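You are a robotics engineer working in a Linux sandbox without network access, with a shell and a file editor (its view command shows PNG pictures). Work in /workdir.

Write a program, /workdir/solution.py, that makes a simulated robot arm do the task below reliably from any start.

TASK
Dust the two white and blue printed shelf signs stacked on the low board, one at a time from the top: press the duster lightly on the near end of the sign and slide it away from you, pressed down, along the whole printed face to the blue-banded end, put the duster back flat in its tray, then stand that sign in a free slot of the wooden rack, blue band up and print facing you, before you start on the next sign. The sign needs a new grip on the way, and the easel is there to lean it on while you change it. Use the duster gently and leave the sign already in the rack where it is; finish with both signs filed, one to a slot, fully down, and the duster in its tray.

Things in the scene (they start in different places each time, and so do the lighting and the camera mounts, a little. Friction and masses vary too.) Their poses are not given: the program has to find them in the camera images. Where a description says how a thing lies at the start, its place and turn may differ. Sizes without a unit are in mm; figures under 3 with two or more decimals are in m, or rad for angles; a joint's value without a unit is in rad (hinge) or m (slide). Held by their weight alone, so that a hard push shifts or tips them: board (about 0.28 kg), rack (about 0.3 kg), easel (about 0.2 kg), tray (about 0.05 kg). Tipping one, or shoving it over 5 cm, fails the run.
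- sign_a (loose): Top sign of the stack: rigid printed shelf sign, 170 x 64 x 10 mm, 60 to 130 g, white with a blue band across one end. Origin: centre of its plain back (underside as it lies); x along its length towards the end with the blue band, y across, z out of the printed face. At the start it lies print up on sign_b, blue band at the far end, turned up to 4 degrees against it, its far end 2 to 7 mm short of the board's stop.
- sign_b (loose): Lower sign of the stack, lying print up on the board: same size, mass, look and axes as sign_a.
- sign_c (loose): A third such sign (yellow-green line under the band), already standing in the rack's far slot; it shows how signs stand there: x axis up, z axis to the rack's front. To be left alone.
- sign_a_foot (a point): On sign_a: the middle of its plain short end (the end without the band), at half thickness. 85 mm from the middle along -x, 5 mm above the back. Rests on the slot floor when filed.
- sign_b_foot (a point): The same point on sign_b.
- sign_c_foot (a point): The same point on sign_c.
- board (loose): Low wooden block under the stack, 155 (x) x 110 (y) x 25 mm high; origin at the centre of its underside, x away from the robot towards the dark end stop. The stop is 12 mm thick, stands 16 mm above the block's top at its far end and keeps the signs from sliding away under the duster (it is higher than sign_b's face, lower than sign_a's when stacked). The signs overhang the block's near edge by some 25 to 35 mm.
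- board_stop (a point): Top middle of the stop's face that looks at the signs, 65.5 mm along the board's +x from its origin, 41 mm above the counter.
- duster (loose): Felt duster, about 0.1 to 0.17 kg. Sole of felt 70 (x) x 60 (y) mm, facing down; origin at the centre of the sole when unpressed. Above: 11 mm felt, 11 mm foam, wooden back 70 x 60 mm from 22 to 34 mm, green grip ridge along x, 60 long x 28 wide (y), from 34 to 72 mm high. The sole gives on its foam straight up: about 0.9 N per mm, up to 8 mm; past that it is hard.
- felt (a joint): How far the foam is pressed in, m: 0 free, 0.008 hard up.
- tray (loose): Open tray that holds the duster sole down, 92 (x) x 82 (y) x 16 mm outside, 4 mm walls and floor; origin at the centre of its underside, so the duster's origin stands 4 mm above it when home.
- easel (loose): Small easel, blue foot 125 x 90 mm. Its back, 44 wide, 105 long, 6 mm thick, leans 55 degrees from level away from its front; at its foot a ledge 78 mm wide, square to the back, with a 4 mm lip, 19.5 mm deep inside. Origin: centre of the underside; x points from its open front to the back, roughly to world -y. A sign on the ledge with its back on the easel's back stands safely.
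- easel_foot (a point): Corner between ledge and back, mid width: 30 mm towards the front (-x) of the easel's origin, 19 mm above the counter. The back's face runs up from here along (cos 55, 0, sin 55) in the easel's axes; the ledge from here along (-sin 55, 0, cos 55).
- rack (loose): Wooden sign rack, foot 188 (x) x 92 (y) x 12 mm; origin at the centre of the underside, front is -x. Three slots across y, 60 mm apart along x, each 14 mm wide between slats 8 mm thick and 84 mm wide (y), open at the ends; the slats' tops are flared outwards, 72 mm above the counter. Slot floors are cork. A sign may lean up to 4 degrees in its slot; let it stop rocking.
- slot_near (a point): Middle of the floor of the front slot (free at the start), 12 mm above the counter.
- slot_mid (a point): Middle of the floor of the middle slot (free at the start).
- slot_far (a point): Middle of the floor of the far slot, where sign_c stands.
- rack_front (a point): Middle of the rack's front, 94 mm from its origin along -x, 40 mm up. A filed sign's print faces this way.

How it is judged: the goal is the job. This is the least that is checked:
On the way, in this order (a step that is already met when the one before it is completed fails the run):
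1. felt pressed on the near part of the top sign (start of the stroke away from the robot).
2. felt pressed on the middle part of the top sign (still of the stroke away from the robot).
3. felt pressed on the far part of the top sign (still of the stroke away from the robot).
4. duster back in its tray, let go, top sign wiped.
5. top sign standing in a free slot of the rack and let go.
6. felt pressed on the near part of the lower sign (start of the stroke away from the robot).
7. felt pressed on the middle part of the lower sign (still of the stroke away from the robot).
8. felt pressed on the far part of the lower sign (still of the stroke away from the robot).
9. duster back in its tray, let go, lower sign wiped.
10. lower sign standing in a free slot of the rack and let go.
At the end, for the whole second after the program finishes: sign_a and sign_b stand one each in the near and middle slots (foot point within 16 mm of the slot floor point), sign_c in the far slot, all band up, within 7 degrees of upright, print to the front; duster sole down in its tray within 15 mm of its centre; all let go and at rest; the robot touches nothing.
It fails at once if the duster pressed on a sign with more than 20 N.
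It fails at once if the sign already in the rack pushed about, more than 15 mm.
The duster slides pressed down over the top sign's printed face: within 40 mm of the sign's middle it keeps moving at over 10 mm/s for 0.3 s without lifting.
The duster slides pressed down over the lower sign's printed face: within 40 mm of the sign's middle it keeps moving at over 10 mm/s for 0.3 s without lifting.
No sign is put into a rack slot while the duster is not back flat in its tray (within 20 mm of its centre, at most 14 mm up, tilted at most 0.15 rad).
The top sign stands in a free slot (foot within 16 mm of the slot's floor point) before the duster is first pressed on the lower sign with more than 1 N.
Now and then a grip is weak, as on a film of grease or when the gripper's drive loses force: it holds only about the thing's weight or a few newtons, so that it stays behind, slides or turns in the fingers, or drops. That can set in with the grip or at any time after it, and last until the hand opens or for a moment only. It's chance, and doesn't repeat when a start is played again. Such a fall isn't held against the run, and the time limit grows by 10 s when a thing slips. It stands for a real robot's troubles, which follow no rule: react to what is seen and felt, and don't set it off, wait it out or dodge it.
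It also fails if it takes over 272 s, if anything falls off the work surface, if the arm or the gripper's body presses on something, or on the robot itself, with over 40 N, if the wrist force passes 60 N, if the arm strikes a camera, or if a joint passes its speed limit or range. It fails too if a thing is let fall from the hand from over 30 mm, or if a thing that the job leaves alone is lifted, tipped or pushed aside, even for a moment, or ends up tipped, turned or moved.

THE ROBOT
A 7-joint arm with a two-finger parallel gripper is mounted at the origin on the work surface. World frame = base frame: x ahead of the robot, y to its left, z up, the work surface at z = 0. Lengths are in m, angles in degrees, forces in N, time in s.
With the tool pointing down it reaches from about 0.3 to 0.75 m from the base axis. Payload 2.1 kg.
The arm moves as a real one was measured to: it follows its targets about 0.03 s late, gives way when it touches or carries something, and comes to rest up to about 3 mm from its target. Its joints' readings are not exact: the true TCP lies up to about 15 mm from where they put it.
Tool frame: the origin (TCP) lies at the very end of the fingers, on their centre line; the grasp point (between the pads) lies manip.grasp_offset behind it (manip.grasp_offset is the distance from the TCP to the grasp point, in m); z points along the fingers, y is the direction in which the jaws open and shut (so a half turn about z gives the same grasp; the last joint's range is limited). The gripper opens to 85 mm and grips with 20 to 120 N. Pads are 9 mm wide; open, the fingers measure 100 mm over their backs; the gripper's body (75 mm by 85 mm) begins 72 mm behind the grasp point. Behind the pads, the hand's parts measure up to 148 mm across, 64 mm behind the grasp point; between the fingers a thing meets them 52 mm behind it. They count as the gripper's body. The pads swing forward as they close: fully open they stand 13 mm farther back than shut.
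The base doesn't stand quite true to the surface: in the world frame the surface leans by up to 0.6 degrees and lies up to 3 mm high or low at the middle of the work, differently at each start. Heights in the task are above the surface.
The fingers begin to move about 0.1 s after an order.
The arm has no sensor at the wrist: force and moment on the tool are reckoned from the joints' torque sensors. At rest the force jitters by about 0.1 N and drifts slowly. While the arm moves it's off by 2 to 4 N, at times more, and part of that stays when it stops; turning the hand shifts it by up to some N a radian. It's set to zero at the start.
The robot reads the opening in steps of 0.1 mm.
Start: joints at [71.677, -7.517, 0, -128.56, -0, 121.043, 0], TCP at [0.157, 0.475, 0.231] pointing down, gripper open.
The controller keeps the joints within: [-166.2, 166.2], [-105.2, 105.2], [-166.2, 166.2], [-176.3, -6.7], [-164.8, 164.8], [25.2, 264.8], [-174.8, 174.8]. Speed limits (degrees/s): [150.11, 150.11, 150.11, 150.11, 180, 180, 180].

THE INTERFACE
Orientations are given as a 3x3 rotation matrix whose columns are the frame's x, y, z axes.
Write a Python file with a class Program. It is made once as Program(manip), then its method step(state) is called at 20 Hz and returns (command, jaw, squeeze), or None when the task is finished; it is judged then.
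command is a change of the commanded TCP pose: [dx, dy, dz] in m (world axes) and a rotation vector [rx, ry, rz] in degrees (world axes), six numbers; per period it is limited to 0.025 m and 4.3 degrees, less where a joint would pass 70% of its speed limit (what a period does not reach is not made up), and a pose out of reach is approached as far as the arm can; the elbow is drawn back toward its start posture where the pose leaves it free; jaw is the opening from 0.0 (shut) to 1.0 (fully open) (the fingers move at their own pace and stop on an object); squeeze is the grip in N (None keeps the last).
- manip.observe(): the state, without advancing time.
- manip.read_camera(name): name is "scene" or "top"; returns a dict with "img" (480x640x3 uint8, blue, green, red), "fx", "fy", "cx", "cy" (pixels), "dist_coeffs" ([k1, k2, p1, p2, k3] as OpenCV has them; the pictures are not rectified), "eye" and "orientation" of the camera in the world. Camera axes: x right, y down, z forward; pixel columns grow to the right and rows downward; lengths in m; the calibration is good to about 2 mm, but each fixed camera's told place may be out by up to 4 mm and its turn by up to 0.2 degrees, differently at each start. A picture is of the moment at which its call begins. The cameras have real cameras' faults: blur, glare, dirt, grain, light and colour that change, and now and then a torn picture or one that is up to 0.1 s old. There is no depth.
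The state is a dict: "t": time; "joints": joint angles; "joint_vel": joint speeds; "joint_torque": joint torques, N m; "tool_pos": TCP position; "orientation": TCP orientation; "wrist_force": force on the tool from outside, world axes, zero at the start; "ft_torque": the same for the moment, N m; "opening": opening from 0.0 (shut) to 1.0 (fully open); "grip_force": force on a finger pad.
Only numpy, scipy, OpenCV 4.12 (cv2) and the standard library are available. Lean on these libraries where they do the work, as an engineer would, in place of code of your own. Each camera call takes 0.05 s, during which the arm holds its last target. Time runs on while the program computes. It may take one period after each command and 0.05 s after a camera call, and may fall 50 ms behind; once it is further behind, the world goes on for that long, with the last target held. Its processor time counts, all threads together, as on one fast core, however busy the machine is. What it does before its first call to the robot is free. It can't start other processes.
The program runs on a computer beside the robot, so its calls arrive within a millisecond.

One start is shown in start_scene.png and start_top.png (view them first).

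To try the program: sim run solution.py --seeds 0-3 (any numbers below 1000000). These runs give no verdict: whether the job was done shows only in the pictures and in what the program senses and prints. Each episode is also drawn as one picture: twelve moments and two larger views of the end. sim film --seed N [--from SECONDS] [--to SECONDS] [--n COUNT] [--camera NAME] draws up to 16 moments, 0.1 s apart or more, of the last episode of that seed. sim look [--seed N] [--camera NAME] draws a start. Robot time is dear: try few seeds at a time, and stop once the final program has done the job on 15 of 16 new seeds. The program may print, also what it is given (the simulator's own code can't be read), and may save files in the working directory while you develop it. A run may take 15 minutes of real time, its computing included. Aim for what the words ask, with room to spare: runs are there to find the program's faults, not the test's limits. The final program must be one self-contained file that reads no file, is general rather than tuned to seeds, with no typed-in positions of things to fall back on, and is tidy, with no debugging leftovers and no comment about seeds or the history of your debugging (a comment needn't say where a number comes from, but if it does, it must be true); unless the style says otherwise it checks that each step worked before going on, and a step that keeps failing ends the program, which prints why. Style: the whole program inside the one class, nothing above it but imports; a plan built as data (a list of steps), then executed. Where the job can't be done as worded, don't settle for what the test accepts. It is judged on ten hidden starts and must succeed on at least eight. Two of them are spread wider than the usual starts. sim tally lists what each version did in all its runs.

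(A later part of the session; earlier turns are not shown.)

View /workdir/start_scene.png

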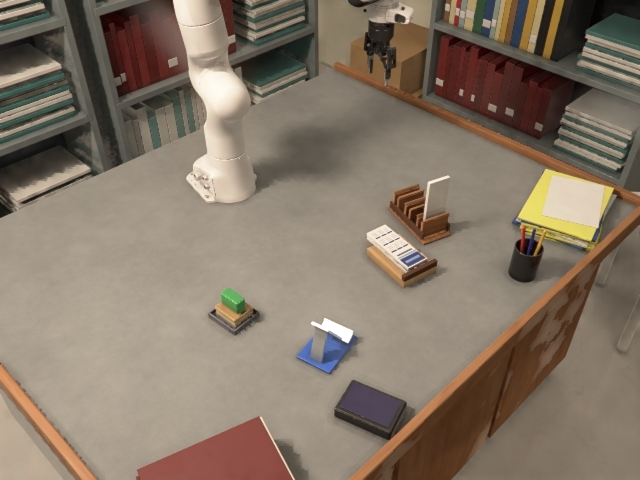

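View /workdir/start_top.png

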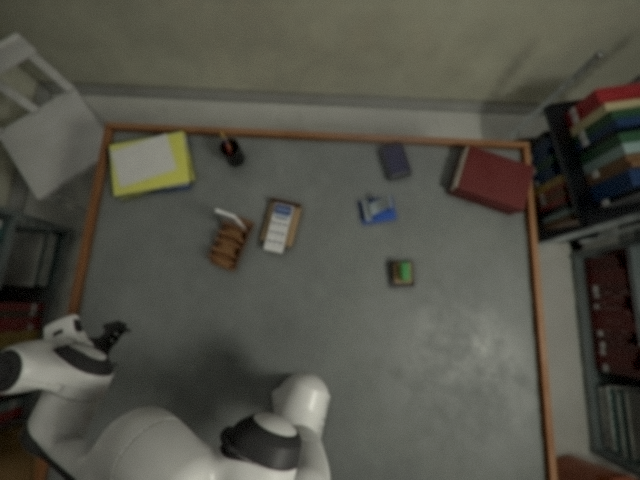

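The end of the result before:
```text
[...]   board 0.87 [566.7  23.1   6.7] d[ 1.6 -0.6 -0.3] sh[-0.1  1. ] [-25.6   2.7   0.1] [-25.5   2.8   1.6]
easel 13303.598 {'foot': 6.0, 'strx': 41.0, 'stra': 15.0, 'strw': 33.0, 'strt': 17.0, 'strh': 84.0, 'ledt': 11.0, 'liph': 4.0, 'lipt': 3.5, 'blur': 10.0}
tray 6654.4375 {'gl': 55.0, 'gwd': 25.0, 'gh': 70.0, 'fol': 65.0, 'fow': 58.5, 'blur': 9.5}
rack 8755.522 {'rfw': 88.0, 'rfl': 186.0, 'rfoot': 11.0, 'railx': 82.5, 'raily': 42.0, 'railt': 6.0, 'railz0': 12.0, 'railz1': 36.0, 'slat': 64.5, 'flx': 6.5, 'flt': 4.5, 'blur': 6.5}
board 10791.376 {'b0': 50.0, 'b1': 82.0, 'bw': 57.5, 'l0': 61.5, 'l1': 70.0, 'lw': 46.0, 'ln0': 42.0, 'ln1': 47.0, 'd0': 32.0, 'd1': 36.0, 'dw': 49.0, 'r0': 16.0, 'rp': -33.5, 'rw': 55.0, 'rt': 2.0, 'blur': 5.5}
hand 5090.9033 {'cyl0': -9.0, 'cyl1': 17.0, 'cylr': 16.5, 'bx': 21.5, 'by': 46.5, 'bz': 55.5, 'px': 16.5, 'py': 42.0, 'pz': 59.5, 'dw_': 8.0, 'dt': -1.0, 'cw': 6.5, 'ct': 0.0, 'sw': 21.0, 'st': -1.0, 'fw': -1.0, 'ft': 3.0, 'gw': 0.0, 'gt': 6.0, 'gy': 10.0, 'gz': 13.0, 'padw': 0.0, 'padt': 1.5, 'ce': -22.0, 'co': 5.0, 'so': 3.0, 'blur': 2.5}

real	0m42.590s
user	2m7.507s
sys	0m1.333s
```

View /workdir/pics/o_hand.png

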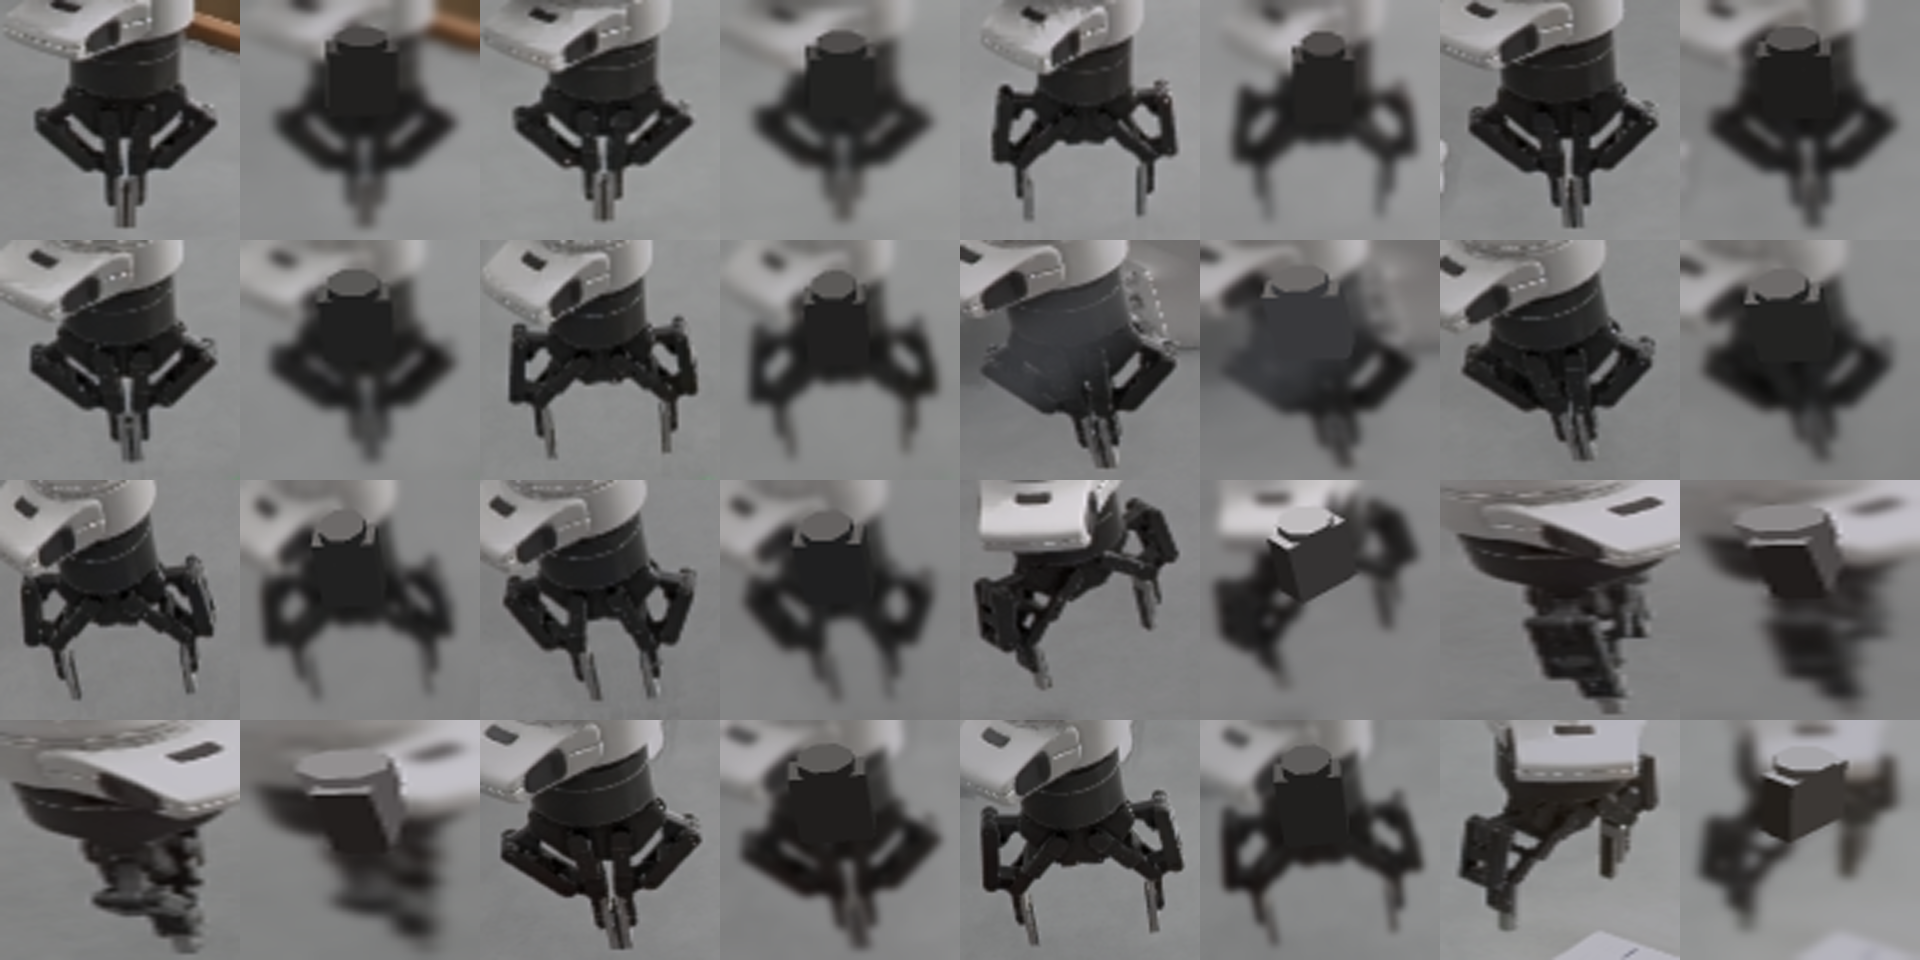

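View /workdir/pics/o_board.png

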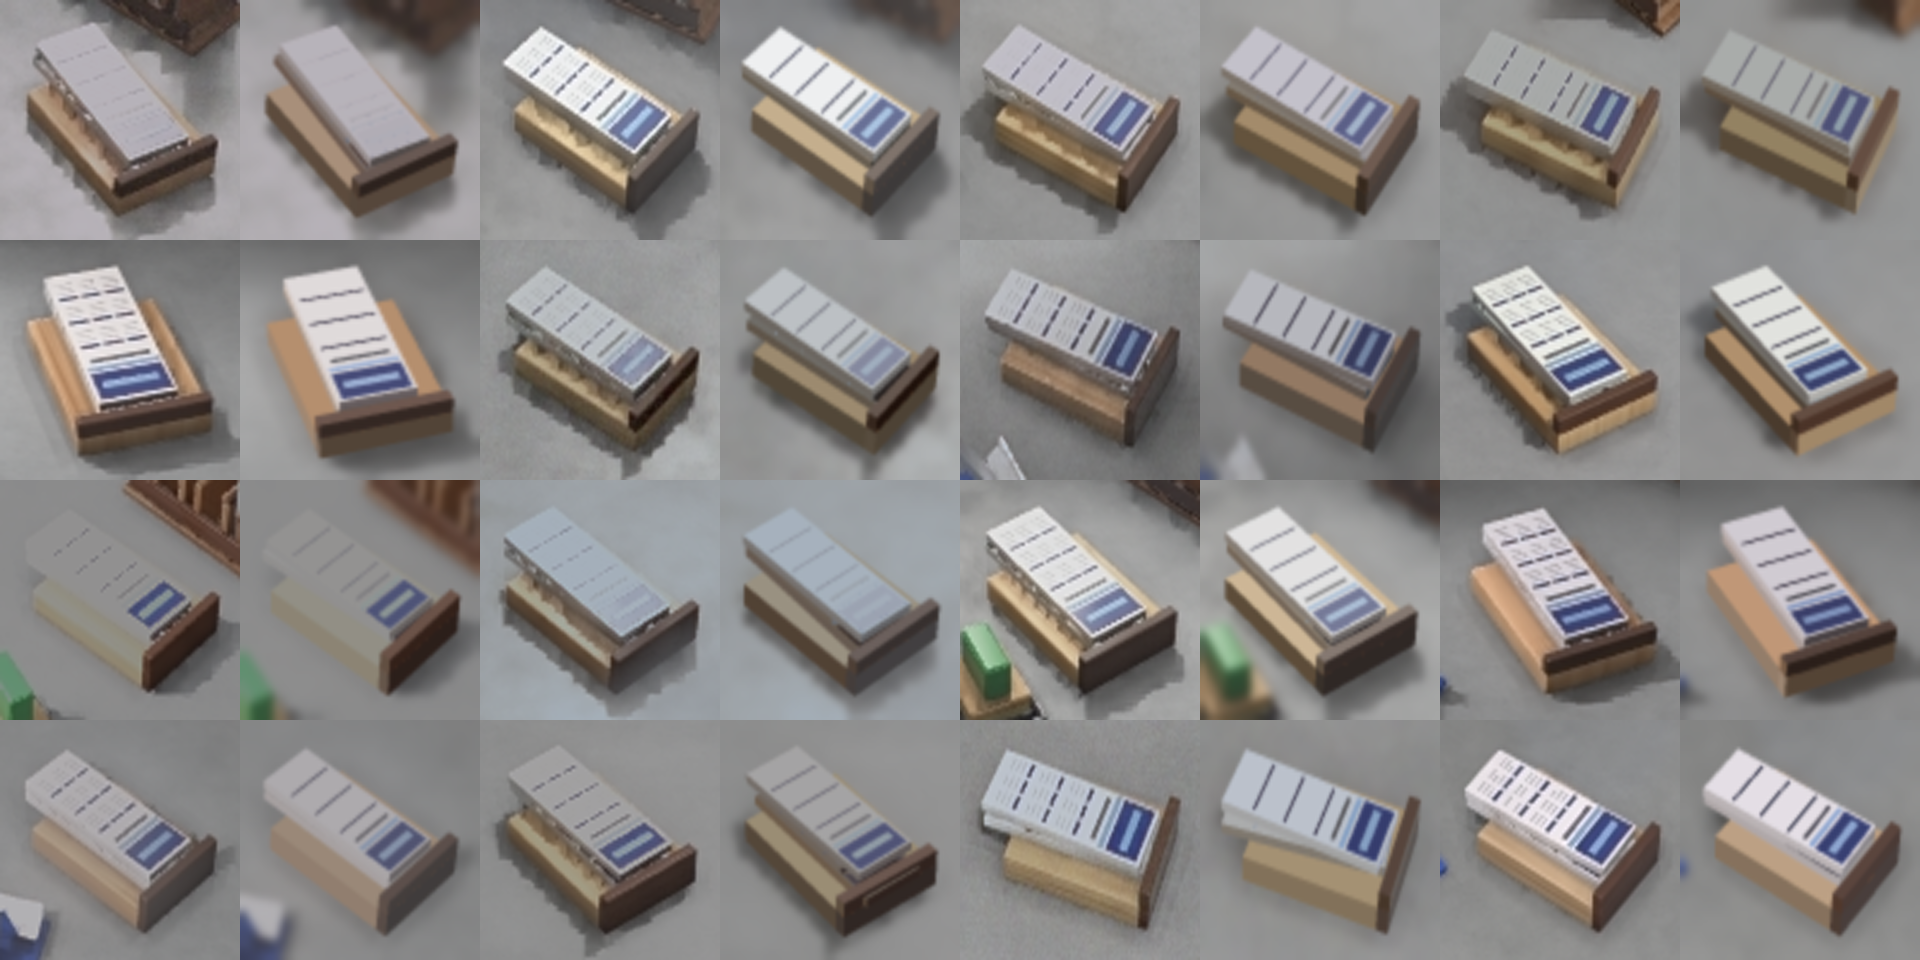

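```bash
cd /workdir; python3 - <<'E'
t=open('dev/vis.py').read()
t=t.replace('''    COLOURS = {''','''    P.update({'strx':41,'stra':15,'strw':33,'strt':10,'strh':86,'railx':82,'raily':43,'railt':6,'rfoot':12,'slat':64,'flx':6,'flt':4,'l0':61.5,'l1':70,'lw':46,'ln0':42,'dw':49,'r0':16,'rp':-33.5,'rw':55,'rt':2.5,'blur':5.5})
    COLOURS = {"unknown": (140, 140, 140), ''')
t=t.replace('''        swing = np.exp''','''        parts += [self.box("unknown", 96, 40, (-60, -3), base @ self.pose(yaw=a)) for a in (0, 45, 90, 135)]
        parts.append(self.box("unknown", (0, 95), 72, (-55, -18), base))
        swing = np.exp''')
t=t.replace('''owners=owners[seen // 3],''','''known=np.array([c != "unknown" for _, c in surfaces])[seen // 3],''')
t=t.replace('''        near = cover[..., 0] < 0.995
''','''        near = (cover[..., 0] < 0.995) & (cover @ drawn.known > 0.95)
''')
open('dev/vis.py','w').write(t)
t=open('dev/opt.py').read()
t=t.replace('''        for v,k,P in C: V.compare(v[0],bodies(k,P),0);c+=V.dbg[2]
''','''        for (v,k,P),bg in zip(C,BG):
            d=V.draw(v[0],bodies(k,P),8,3);b=bg[d.low[1]:d.high[1],d.low[0]:d.high[0]]
            m=d.cover@d.known>.95;y=(d.image-d.cover[...,:1]*b)[m];A=d.cover[m][:,1:]
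            r=y-A@np.linalg.solve(A.T@A+3*np.eye(A.shape[1]),A.T@y+3*d.paints[1:])
            c+=np.log(1+(r**2).sum(1)/.03).sum()-np.log(1+((d.image-b)[m]**2).sum(1)/.03).sum()
''').replace("        c=cost()\n","""        BG=[]
        for v,k,P in C:
            d=V.draw(v[0],bodies(k,P),8,3);o=np.ones((480,640),np.float32);o[d.low[1]:d.high[1],d.low[0]:d.high[0]]=d.cover[...,0]>.9
            o=cv2.erode(o,np.ones((3,3)))
            if n=='hand': o*=v[0].image[...,0]>.35
            BG.append(cv2.GaussianBlur(v[0].image*o[...,None],(61,61),3)/(cv2.GaussianBlur(o,(61,61),3)[...,None]+1e-30))
        c=cost()
""").replace('c2<c*.9995','c2<c-2')
open('dev/opt.py','w').write(t)
E
python3 dev/t1.py >/dev/null; python3 dev/opt.py hand rack easel tray
```

View /workdir/pics/o_hand.png

View /workdir/pics/o_easel.png

```text
tray -23567.663403760114 {'gl': 55.0, 'gwd': 25.0, 'gh': 71.0, 'fol': 64.0, 'fow': 59.0, 'blur': 11.0}
easel -29148.936457253163 {'foot': 6.0, 'strx': 44.0, 'stra': 16.5, 'strw': 33.0, 'strt': 14.0, 'strh': 83.0, 'ledt': 12.0, 'liph': 6.0, 'lipt': 3.0, 'blur': 11.5}
rack -46262.0422012146 {'rfw': 94.0, 'rfl': 187.0, 'rfoot': 10.5, 'railx': 82.0, 'raily': 43.0, 'railt': 7.0, 'railz0': 11.5, 'railz1': 35.0, 'slat': 64.0, 'flx': 5.0, 'flt': 6.0, 'blur': 8.0}
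hand -27442.999331791565 {'cyl0': -25.0, 'cyl1': 17.0, 'cylr': 32.0, 'bx': 29.0, 'by': 67.0, 'bz': 64.0, 'px': 42.0, 'py': 48.5, 'pz': 73.5, 'dw_': 17.0, 'dt': 9.0, 'cw': 25.0, 'ct': 11.0, 'sw': 20.0, 'st': 14.0, 'fw': 8.0, 'ft': 7.0, 'gw': 13.0, 'gt': 5.5, 'gy': 10.0, 'gz': 12.5, 'padw': 14.0, 'padt': 7.5, 'ce': -1.0, 'co': -2.5, 'so': 1.5, 'blur': 4.0}
```

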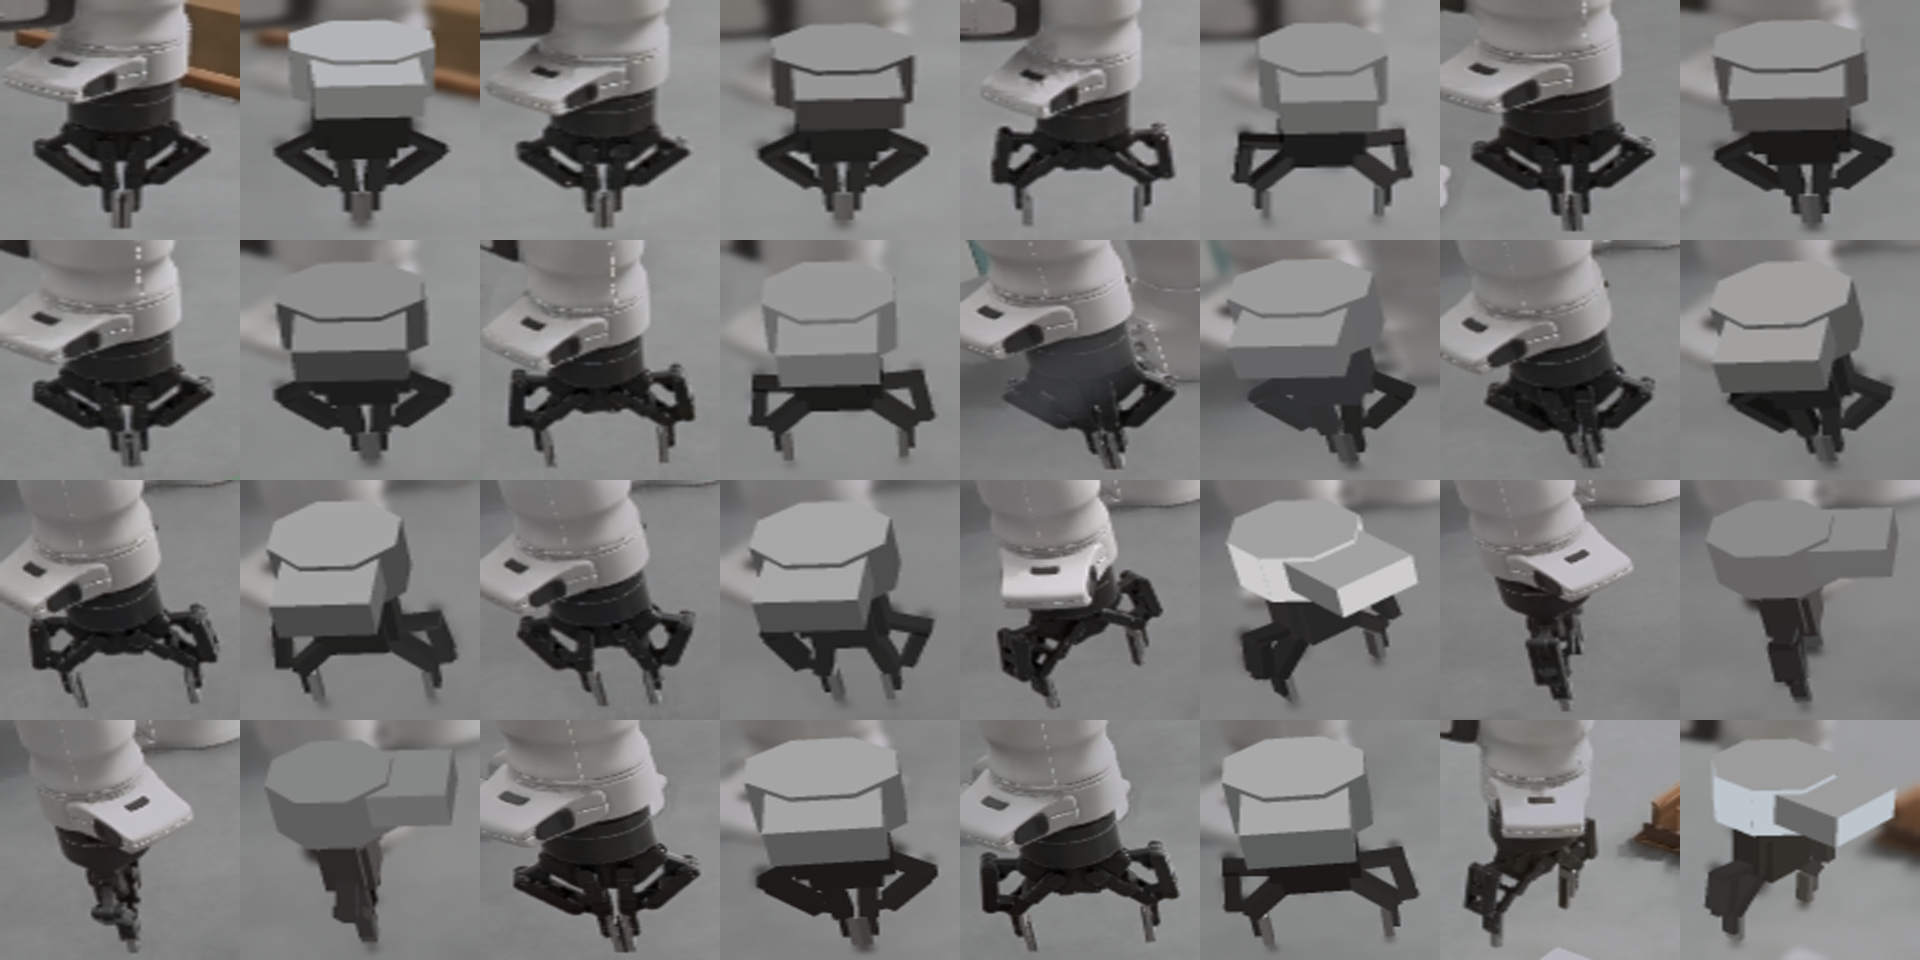

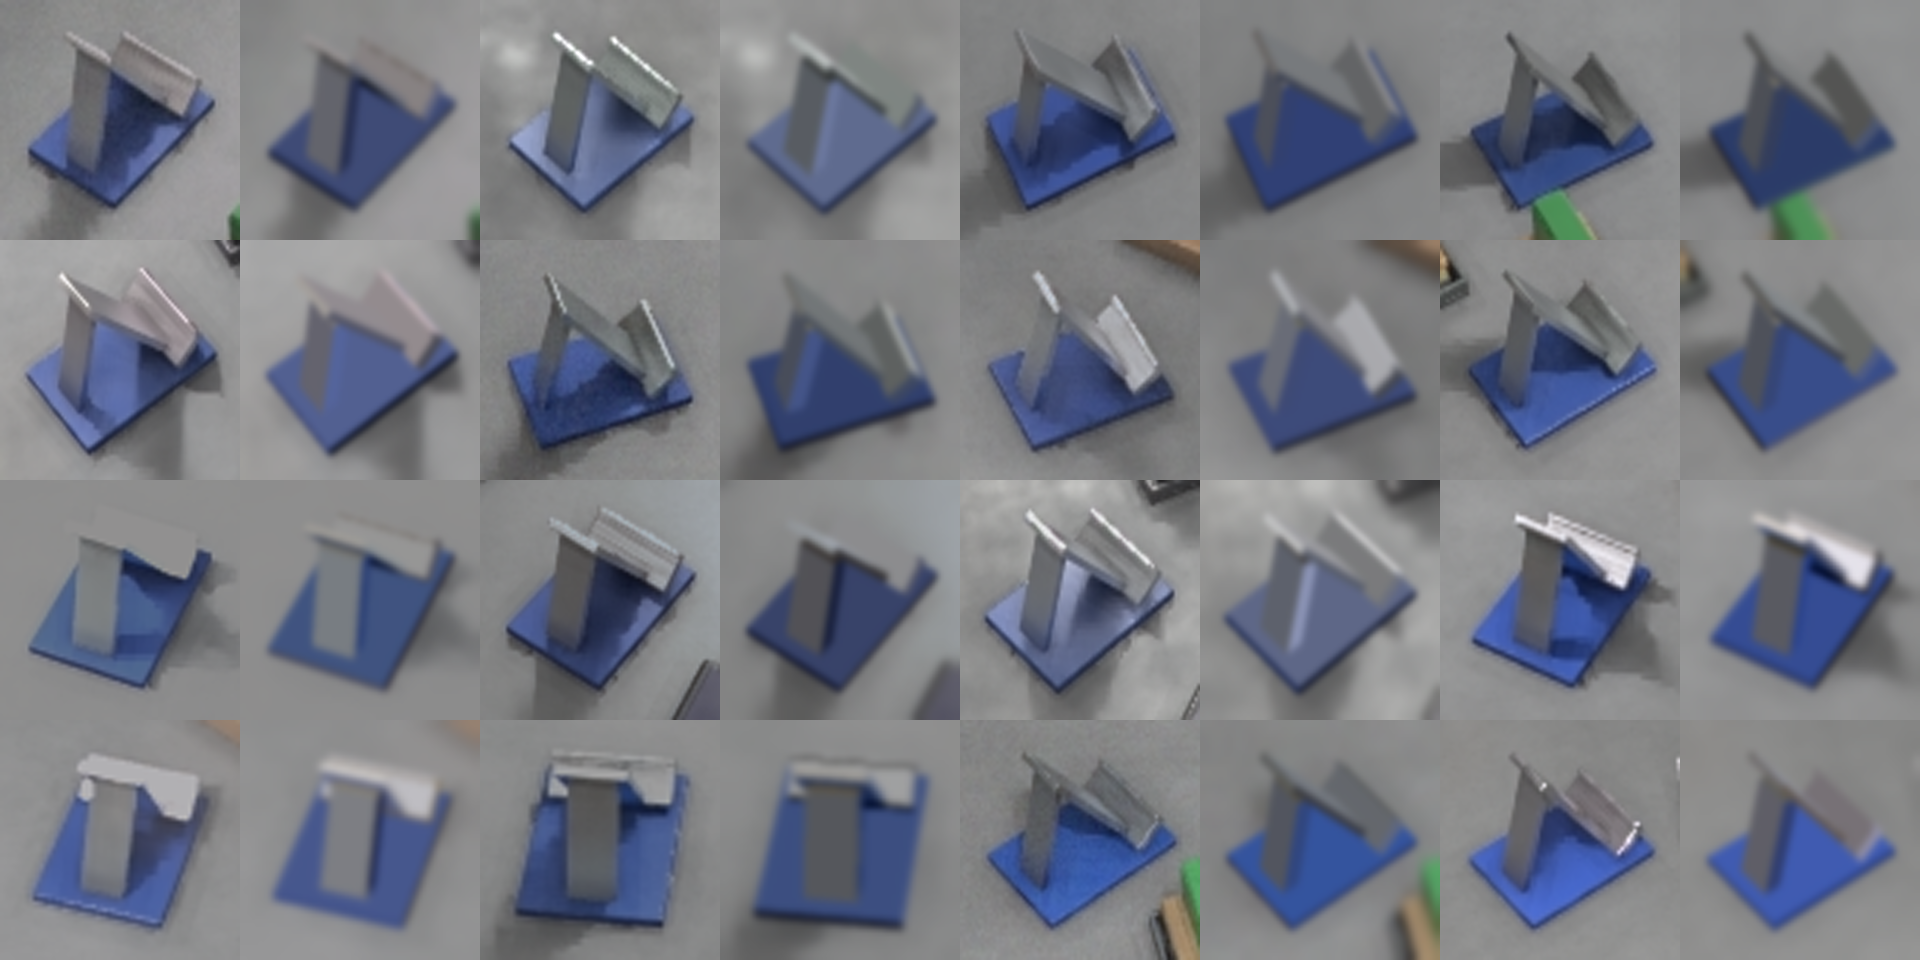

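```bash
cd /workdir; python3 - <<'E'
t=open('dev/vis.py').read()
t=t.replace('(0, 95), 72, (-55, -18), base)','(0, 90), 66, (-55, -20), base @ self.pose(yaw=45))').replace('96, 40, (-60, -3)','92, 38, (-50, -18)')
t=t.replace('''        return view
''','''        if name == "scene":
            view.image[..., 1:] = (2 * view.image - cv2.GaussianBlur(view.image, (0, 0), 1))[..., 1:]
        return view
''')
open('dev/vis.py','w').write(t)
E
sed -i "s/'cyl0 cyl1/'cyl1/" dev/opt.py
python3 dev/t1.py >/dev/null; python3 dev/opt.py hand rack easel tray
```

View /workdir/pics/o_hand.png

```text
tray -23905.55593089512 {'gl': 55.0, 'gwd': 25.0, 'gh': 71.0, 'fol': 64.0, 'fow': 59.0, 'blur': 10.5}
easel -29292.64569273778 {'foot': 6.0, 'strx': 43.5, 'stra': 17.0, 'strw': 32.5, 'strt': 16.0, 'strh': 84.0, 'ledt': 11.0, 'liph': 6.0, 'lipt': 3.0, 'blur': 10.0}
rack -46275.82475267987 {'rfw': 92.0, 'rfl': 187.0, 'rfoot': 10.0, 'railx': 82.0, 'raily': 43.0, 'railt': 7.0, 'railz0': 11.5, 'railz1': 35.0, 'slat': 63.5, 'flx': 5.0, 'flt': 6.0, 'blur': 7.0}
hand -35970.322633006195 {'cyl1': 34.0, 'cylr': 34.5, 'bx': 26.0, 'by': 71.0, 'bz': 65.0, 'px': 42.0, 'py': 47.0, 'pz': 74.0, 'dw_': 18.5, 'dt': 9.0, 'cw': 24.0, 'ct': 11.0, 'sw': 22.0, 'st': 13.5, 'fw': 11.0, 'ft': 6.0, 'gw': 11.0, 'gt': 5.0, 'gy': 10.5, 'gz': 11.0, 'padw': 15.0, 'padt': 6.5, 'ce': 0.0, 'co': -2.0, 'so': 1.5, 'blur': 4.0}
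```

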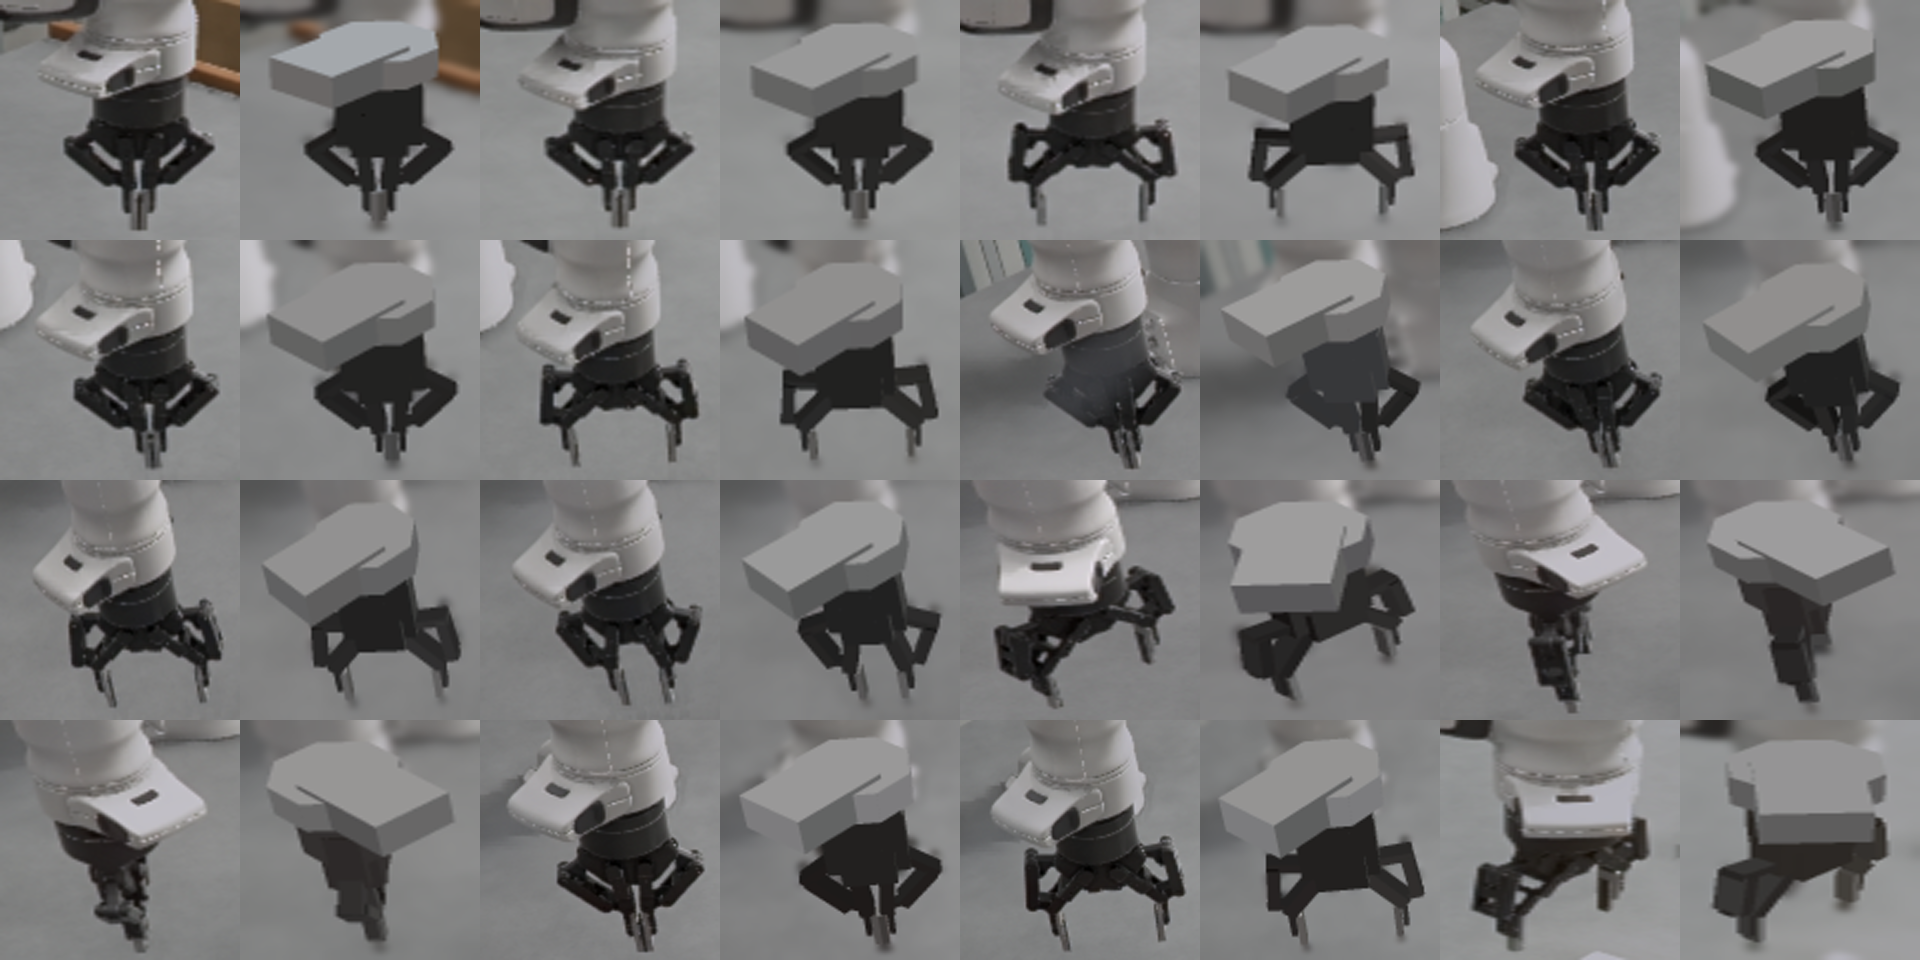

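```bash
cd /workdir; cat > dev/ik.py <<'E'
import pickle,sys,numpy as np
sys.path.insert(0,'dev'); from vis import Vis,Rotation
np.set_printoptions(precision=0,suppress=True,linewidth=220)
log,pics=pickle.load(open('data/p2.pkl','rb'))
for p in pics[::2]: print(p['st']['t'],p['st']['tool_pos']*1000,p['st']['joints'])
P=Vis.pose
L=[P(roll=al)@P((a,0,d)) for a,d,al in zip([0,0,0,.0825,-.0825,0,.088],[.333,0,.316,0,.384,0,0],[0,-90,90,90,-90,90,90])]
def fk(q):
    T=np.eye(4);F=[]
    for l,t in zip(L,q): T=T@l@P(yaw=t);F.append(T)
    T=T@P((0,0,.29843));F=np.array(F)
    return T,np.hstack([np.cross(F[:,:3,2],T[:3,3]-F[:,:3,3]),F[:,:3,2]]).T
def ik(G):
    q=np.array([np.degrees(np.arctan2(G[1,3],G[0,3])),10,0,-120,0,130,0.])
    for i in range(40):
        T,J=fk(q);e=np.r_[G[:3,3]-T[:3,3],Rotation.from_matrix(G[:3,:3]@T[:3,:3].T).as_rotvec()]
        Ji=J.T@np.linalg.inv(J@J.T+1e-3*np.eye(6));n=np.zeros(7);n[2]=-q[2]*.3
        d=np.degrees(Ji@e)+n-Ji@J@n;q+=d/max(1,abs(d).max()/15)
    return q,np.linalg.norm(e[:3])
for s,o in enumerate(pickle.load(open('data/poses.pkl','rb'))):
    E=o['easel'][0]@P((-.03,0,.019),pitch=-55)@P((.085,0,0));R=o['rack'][0]@P((-.055,0,.097),pitch=-90)
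    print(s,'place',ik(E@P(roll=180))[0])
    for b in(0,30,50,70):
        g=P((.058,0,.005),yaw=-b)@P(pitch=-90)@P(yaw=90)
        (q,e),(q2,e2)=ik(E@g),ik(R@g);print('   pinch',b,q,'%.0f'%(e*1e3),q2,'%.0f'%(e2*1e3))
    for b in(55,70):
        g=P((.055,0,.005),pitch=b)@P(roll=180)
        (q,e),(q2,e2)=ik(E@g),ik(R@g);print('   width',b,q,'%.0f'%(e*1e3),q2,'%.0f'%(e2*1e3))
E
python3 dev/ik.py
```

```text
0.0 [157. 474. 231.] [  72.   -8.    0. -129.   -0.  121.    0.]
4.85 [331. 200.  30.] [  35.   -1.   -3. -159.   -1.  158.   77.]
13.2 [ 380. -100.  200.] [   1.  -25.  -16. -150.   -8.  125.   37.]
18.9 [ 381. -100.   26.] [ -12.    0.   -3. -158.    0.  158.   30.]
23.05 [ 331. -350.   30.] [ -39.   11.   -7. -141.    3.  152.   -4.]
29.15 [ 331. -351.   24.] [ -45.   12.   -1. -141.    1.  153.   -2.]
32.35 [ 330. -350.   50.] [ -52.    8.    5. -141.   -1.  149.  -91.]
36.35 [ 550. -400.  300.] [-36.  23.   0. -79.  -0. 102.   4.]
41.0 [550.   0. 120.] [ -10.    9.   10. -126.   -2.  135.    2.]
0 place [  -5.    7.    0. -149.  -84.  126.  150.]
   pinch 0 [ -43.   20.    0. -109.   22.  100.  -59.] 0 [  31.    6.    0. -125.   -0.  130.  -58.] 0
   pinch 30 [ -52.    8.   -0. -131.   50.  116.  -81.] 0 [  22.    1.   -0. -136.   46.  140. -102.] 0
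   pinch 50 [ -57.    6.   -0. -142.   72.  117. -101.] 0 [  13.    4.   -0. -138.   72.  129. -130.] 0
   pinch 70 [ -62.   10.   -0. -150.   93.  109. -122.] 0 [   4.   14.   -0. -136.   84.  110. -148.] 0
   width 55 [ -31.   -1.   -0. -136.   -0.  135.   53.] 0 [  33.   -4.    0. -146.  -68.  159.   96.] 0
   width 70 [ -36.    6.   -0. -126.   13.  121.   39.] 0 [  34.   -2.   -0. -141.  -26.  153.   57.] 0
1 place [   1.   30.   -0. -111.  -64.  114.  137.]
   pinch 0 [-35.  34.   0. -87.  30. 100. -42.] 0 [  27.    7.    0. -123.   -0.  130.  -73.] 0
   pinch 30 [ -37.   17.    0. -120.   62.  128.  -68.] 0 [  15.    6.    0. -128.   40.  129. -112.] 0
   pinch 50 [ -37.   13.    0. -132.   95.  133.  -96.] 0 [   7.   12.   -0. -126.   59.  117. -132.] 0
   pinch 70 [ -38.   15.   -0. -141.  126.  122. -123.] 0 [  -1.   23.   -0. -122.   69.  100. -145.] 0
   width 55 [ -22.   19.   -0. -109.    0.  128.   72.] 0 [  22.   -3.    0. -147.  -75.  173.   85.] 0
   width 70 [ -27.   24.   -0. -101.   16.  118.   58.] 0 [  28.   -2.   -0. -143.  -17.  159.   32.] 0
2 place [-22.  38.  -0. -99. -66. 117. 130.]
   pinch 0 [-53.  58.   0. -47.  28.  84. -37.] 0 [  42.   11.    0. -117.   -0.  128.  -55.] 0
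   pinch 30 [ -55.   31.    0. -100.   56.  122.  -62.] 0 [  34.    5.    0. -131.   46.  141.  -98.] 0
   pinch 50 [ -55.   25.    0. -115.   87.  131.  -88.] 0 [  26.    8.   -0. -133.   74.  131. -128.] 0
   pinch 70 [ -56.   25.    0. -124.  119.  124. -115.] 0 [  18.   16.   -0. -133.   88.  112. -147.] 0
   width 55 [-41.  33.  -0. -87.   0. 120.  67.] 0 [  45.    2.   -0. -139.  -64.  157.   96.] 0
   width 70 [-46.  40.  -0. -75.  14. 107.  57.] 0 [  45.    3.   -0. -134.  -26.  151.   59.] 0
3 place [  -0.   20.    0. -128.  -57.  111.  147.]
   pinch 0 [ -44.   11.   -0. -122.   33.  112.  -46.] 0 [  29.    4.    0. -128.   -0.  131.  -58.] 0
   pinch 30 [ -46.   -3.   -0. -147.   70.  134.  -74.] 0 [  20.   -1.   -0. -139.   46.  140. -103.] 0
   pinch 50 [ -46.   -6.   -0. -157.  104.  134. -104.] 0 [  11.    2.   -0. -140.   72.  128. -131.] 0
   pinch 70 [ -48.   -1.   -0. -165.  133.  118. -131.] 0 [   2.   12.   -0. -139.   84.  109. -149.] 0
   width 55 [ -28.   -1.   -0. -136.   -0.  135.   79.] 0 [  32.   -6.    0. -148.  -69.  160.   97.] 0
   width 70 [ -35.    3.   -0. -132.   18.  128.   60.] 0 [  32.   -4.    0. -144.  -26.  154.   57.] 0
4 place [ -24.   33.   -0. -108.  -79.  128.  131.]
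   pinch 0 [-53.  64.   5. -36.  20.  75. -44.] 32 [  26.    4.    0. -126.   -0.  131.  -75.] 0
   pinch 30 [-56.  40.   0. -83.  48. 109. -64.] 0 [  13.    5.   -0. -129.   40.  128. -114.] 0
   pinch 50 [ -58.   33.    0. -102.   73.  120.  -85.] 0 [   4.   12.   -0. -127.   57.  115. -133.] 0
   pinch 70 [ -59.   32.    0. -113.  101.  117. -107.] 0 [  -3.   23.   -0. -122.   67.   98. -146.] 0
   width 55 [-41.  35.  -0. -83.   0. 118.  54.] 0 [  19.   -5.    0. -149.  -78.  175.   84.] 0
   width 70 [-45.  47.  -0. -63.  12.  99.  47.] 0 [  26.   -5.    0. -146.  -15.  160.   29.] 0
5 place [  -7.   28.   -0. -115.  -55.  108.  143.]
   pinch 0 [ -47.   19.    0. -112.   35.  112.  -41.] 0 [  45.   13.    0. -115.   -0.  128.  -55.] 0
   pinch 30 [ -47.    4.   -0. -139.   72.  137.  -71.] 0 [  37.    7.    0. -129.   45.  141.  -98.] 0
   pinch 50 [ -46.    1.   -0. -148.  111.  139. -104.] 0 [  29.    9.   -0. -131.   74.  131. -127.] 0
   pinch 70 [ -46.    4.   -0. -157.  142.  122. -131.] 0 [  21.   17.   -0. -131.   88.  113. -146.] 0
   width 55 [ -33.    8.   -0. -124.    0.  133.   82.] 0 [  48.    3.   -0. -137.  -64.  157.   95.] 0
   width 70 [ -39.   11.   -0. -120.   18.  126.   64.] 0 [  48.    5.   -0. -132.  -25.  151.   59.] 0
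6 place [  9.  43.  -0. -89. -44.  93. 141.]
   pinch 0 [ -27.   16.    0. -117.   43.  122.  -31.] 0 [  44.    3.    0. -128.   -0.  131.  -49.] 0
   pinch 30 [ -20.    4.    0. -139.   90.  152.  -68.] 0 [  36.   -4.   -0. -143.   49.  147.  -97.] 0
   pinch 50 [ -18.    3.   -0. -145.  143.  151. -115.] 0 [  28.   -2.   -0. -145.   80.  135. -130.] 0
   pinch 70 [ -15.    6.    0. -154.  176.  126. -142.] 0 [  17.    7.   -0. -146.   94.  114. -151.] 0
   width 55 [ -13.   13.   -0. -117.    0.  131.  100.] 0 [  50.   -5.    0. -147.  -64.  152.  102.] 0
   width 70 [ -19.   13.   -0. -119.   20.  131.   81.] 0 [  47.   -4.    0. -143.  -29.  150.   68.] 0
7 place [  -7.   29.   -0. -113.  -62.  113.  139.]
   pinch 0 [-44.  30.   0. -95.  31. 103. -43.] 0 [  48.    6.    0. -124.   -0.  130.  -61.] 0
   pinch 30 [ -45.   14.    0. -125.   64.  130.  -69.] 0 [  38.    2.   -0. -134.   45.  138. -104.] 0
   pinch 50 [ -45.   10.    0. -136.   98.  134.  -98.] 0 [  30.    6.   -0. -135.   69.  126. -130.] 0
   pinch 70 [ -46.   12.   -0. -145.  129.  122. -125.] 0 [  21.   16.   -0. -133.   81.  108. -147.] 0
   width 55 [ -30.   16.   -0. -114.    0.  129.   74.] 0 [  49.   -3.    0. -146.  -69.  162.   94.] 0
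   width 70 [ -36.   20.   -0. -107.   16.  120.   59.] 0 [  50.   -2.   -0. -141.  -25.  155.   52.] 0
8 place [ -18.   28.   -0. -116.  -98.  141.  135.]
   pinch 0 [-40.  63.   8. -38.  12.  72. -55.] 74 [  29.    8.    0. -122.   -0.  130.  -57.] 0
   pinch 30 [-45.  57.   0. -54.  41.  90. -65.] 0 [  20.    3.   -0. -134.   46.  140. -101.] 0
   pinch 50 [-48.  45.   0. -81.  61. 104. -82.] 0 [  11.    6.   -0. -136.   72.  129. -129.] 0
   pinch 70 [-50.  42.   0. -96.  83. 106. -99.] 0 [   3.   15.   -0. -135.   85.  110. -148.] 0
   width 55 [-29.  38.  -0. -78.   0. 116.  39.] 0 [  31.   -2.    0. -144.  -67.  159.   96.] 0
   width 70 [-33.  58.  -0. -43.   9.  88.  35.] 0 [  31.   -0.   -0. -139.  -26.  153.   57.] 0
9 place [  -9.   36.   -0. -103.  -75.  126.  129.]
   pinch 0 [-39.  64.   6. -36.  20.  77. -41.] 41 [  46.   -4.    0. -136.    0.  133.  -70.] 0
   pinch 30 [-41.  41.   0. -81.  49. 111. -62.] 0 [  33.   -4.   -0. -141.   42.  133. -113.] 0
   pinch 50 [ -42.   34.    0. -101.   75.  122.  -83.] 0 [  23.    2.   -0. -140.   61.  119. -135.] 0
   pinch 70 [ -43.   32.    0. -112.  104.  120. -107.] 0 [  14.   14.   -0. -136.   70.  102. -150.] 0
   width 55 [-26.  39.  -0. -77.   0. 116.  57.] 0 [  41.  -13.    0. -157.  -78.  171.   91.] 0
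   width 70 [-31.  51.  -0. -55.  12.  97.  50.] 0 [  47.  -13.    0. -154.  -21.  159.   40.] 0
10 place [ -8.  39.  -0. -98. -66. 117. 130.]
   pinch 0 [-39.  60.   0. -43.  28.  82. -36.] 0 [  29.    6.    0. -125.   -0.  130.  -58.] 0
   pinch 30 [-41.  31.   0. -99.  56. 122. -62.] 0 [  19.    1.   -0. -136.   46.  140. -102.] 0
   pinch 50 [ -41.   26.    0. -114.   87.  131.  -88.] 0 [  11.    4.   -0. -138.   71.  128. -130.] 0
   pinch 70 [ -41.   26.    0. -123.  119.  125. -115.] 0 [   2.   14.   -0. -136.   84.  110. -148.] 0
   width 55 [-27.  34.  -0. -86.   0. 119.  67.] 0 [  31.   -4.    0. -146.  -68.  160.   96.] 0
   width 70 [-32.  41.  -0. -73.  14. 106.  57.] 0 [  31.   -2.   -0. -141.  -26.  153.   56.] 0
11 place [  11.   15.    0. -136.  -74.  122.  145.]
   pinch 0 [ -28.   24.    0. -103.   26.  101.  -53.] 0 [  41.   13.    0. -115.   -0.  128.  -57.] 0
   pinch 30 [ -33.   10.   -0. -130.   56.  121.  -76.] 0 [  33.    7.    0. -128.   45.  139.  -99.] 0
   pinch 50 [ -36.    7.   -0. -141.   83.  124.  -99.] 0 [  25.   10.   -0. -130.   72.  129. -127.] 0
   pinch 70 [ -40.   10.   -0. -149.  107.  114. -122.] 0 [  17.   19.   -0. -129.   86.  111. -146.] 0
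   width 55 [ -14.    5.   -0. -128.    0.  134.   61.] 0 [  44.    3.   -0. -138.  -65.  159.   93.] 0
   width 70 [ -20.   12.   -0. -119.   14.  121.   47.] 0 [  44.    5.   -0. -133.  -25.  152.   56.] 0
12 place [   6.   18.   -0. -133.  -88.  130.  143.]
   pinch 0 [-23.  40.   0. -76.  21.  88. -55.] 0 [  43.   14.    0. -113.   -0.  127.  -50.] 0
   pinch 30 [ -30.   25.    0. -108.   47.  111.  -75.] 0 [  36.    7.    0. -130.   46.  145.  -93.] 0
   pinch 50 [ -34.   21.    0. -121.   71.  116.  -94.] 0 [  29.    8.   -0. -133.   79.  136. -126.] 0
   pinch 70 [ -37.   22.   -0. -130.   94.  111. -114.] 0 [  21.   16.   -0. -134.   95.  116. -147.] 0
   width 55 [ -13.   16.   -0. -114.    0.  129.   50.] 0 [  48.    5.   -0. -134.  -61.  152.   97.] 0
   width 70 [ -17.   24.   -0. -100.   11.  113.   40.] 0 [  47.    7.   -0. -129.  -26.  148.   65.] 0
13 place [ -14.   24.   -0. -123. -112.  146.  141.]
   pinch 0 [-32.  64.   6. -35.  10.  68. -62.] 67 [  34.    6.    0. -124.   -0.  130.  -69.] 0
   pinch 30 [-39.  59.   0. -48.  38.  83. -69.] 0 [  22.    4.   -0. -131.   42.  132. -110.] 0
   pinch 50 [-43.  48.   0. -76.  56.  97. -83.] 0 [  13.   10.   -0. -130.   62.  120. -132.] 0
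   pinch 70 [-46.  45.   0. -91.  76.  99. -98.] 0 [   5.   20.   -0. -127.   73.  103. -146.] 0
   width 55 [-23.  33.  -0. -86.   0. 119.  31.] 0 [  30.   -4.    0. -147.  -74.  169.   88.] 0
   width 70 [-26.  50.  -0. -56.   7.  93.  27.] 0 [  35.   -3.    0. -144.  -20.  158.   40.] 0
14 place [ -15.   14.    0. -138.  -80.  125.  146.]
   pinch 0 [-51.  27.   0. -98.  24.  98. -55.] 0 [  31.    8.    0. -121.   -0.  129.  -68.] 0
   pinch 30 [ -57.   13.   -0. -124.   52.  118.  -77.] 0 [  20.    6.    0. -128.   42.  133. -108.] 0
   pinch 50 [ -61.   10.   -0. -136.   78.  121.  -98.] 0 [  11.   11.   -0. -128.   63.  121. -130.] 0
   pinch 70 [ -64.   13.   -0. -145.  101.  112. -120.] 0 [   4.   21.   -0. -125.   75.  104. -145.] 0
   width 55 [ -38.    7.   -0. -126.    0.  133.   57.] 0 [  28.   -2.    0. -144.  -72.  168.   88.] 0
   width 70 [ -44.   14.   -0. -115.   13.  119.   44.] 0 [  32.   -0.   -0. -140.  -20.  157.   41.] 0
15 place [   8.   15.    0. -137.  -60.  114.  149.]
   pinch 0 [ -39.    8.   -0. -126.   32.  111.  -50.] 0 [  47.   -0.    0. -132.    0.  132.  -62.] 0
   pinch 30 [ -42.   -6.   -0. -150.   66.  131.  -77.] 0 [  36.   -4.   -0. -141.   45.  137. -107.] 0
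   pinch 50 [ -44.   -8.   -0. -160.   97.  131. -104.] 0 [  26.    1.   -0. -141.   67.  125. -133.] 0
   pinch 70 [ -47.   -3.   -0. -168.  123.  115. -130.] 0 [  17.   12.   -0. -139.   78.  106. -150.] 0
   width 55 [ -22.   -6.   -0. -142.   -0.  136.   75.] 0 [  47.  -10.    0. -153.  -72.  164.   95.] 0
   width 70 [ -29.   -1.   -0. -136.   18.  128.   56.] 0 [  49.   -9.    0. -149.  -25.  156.   51.] 0
```

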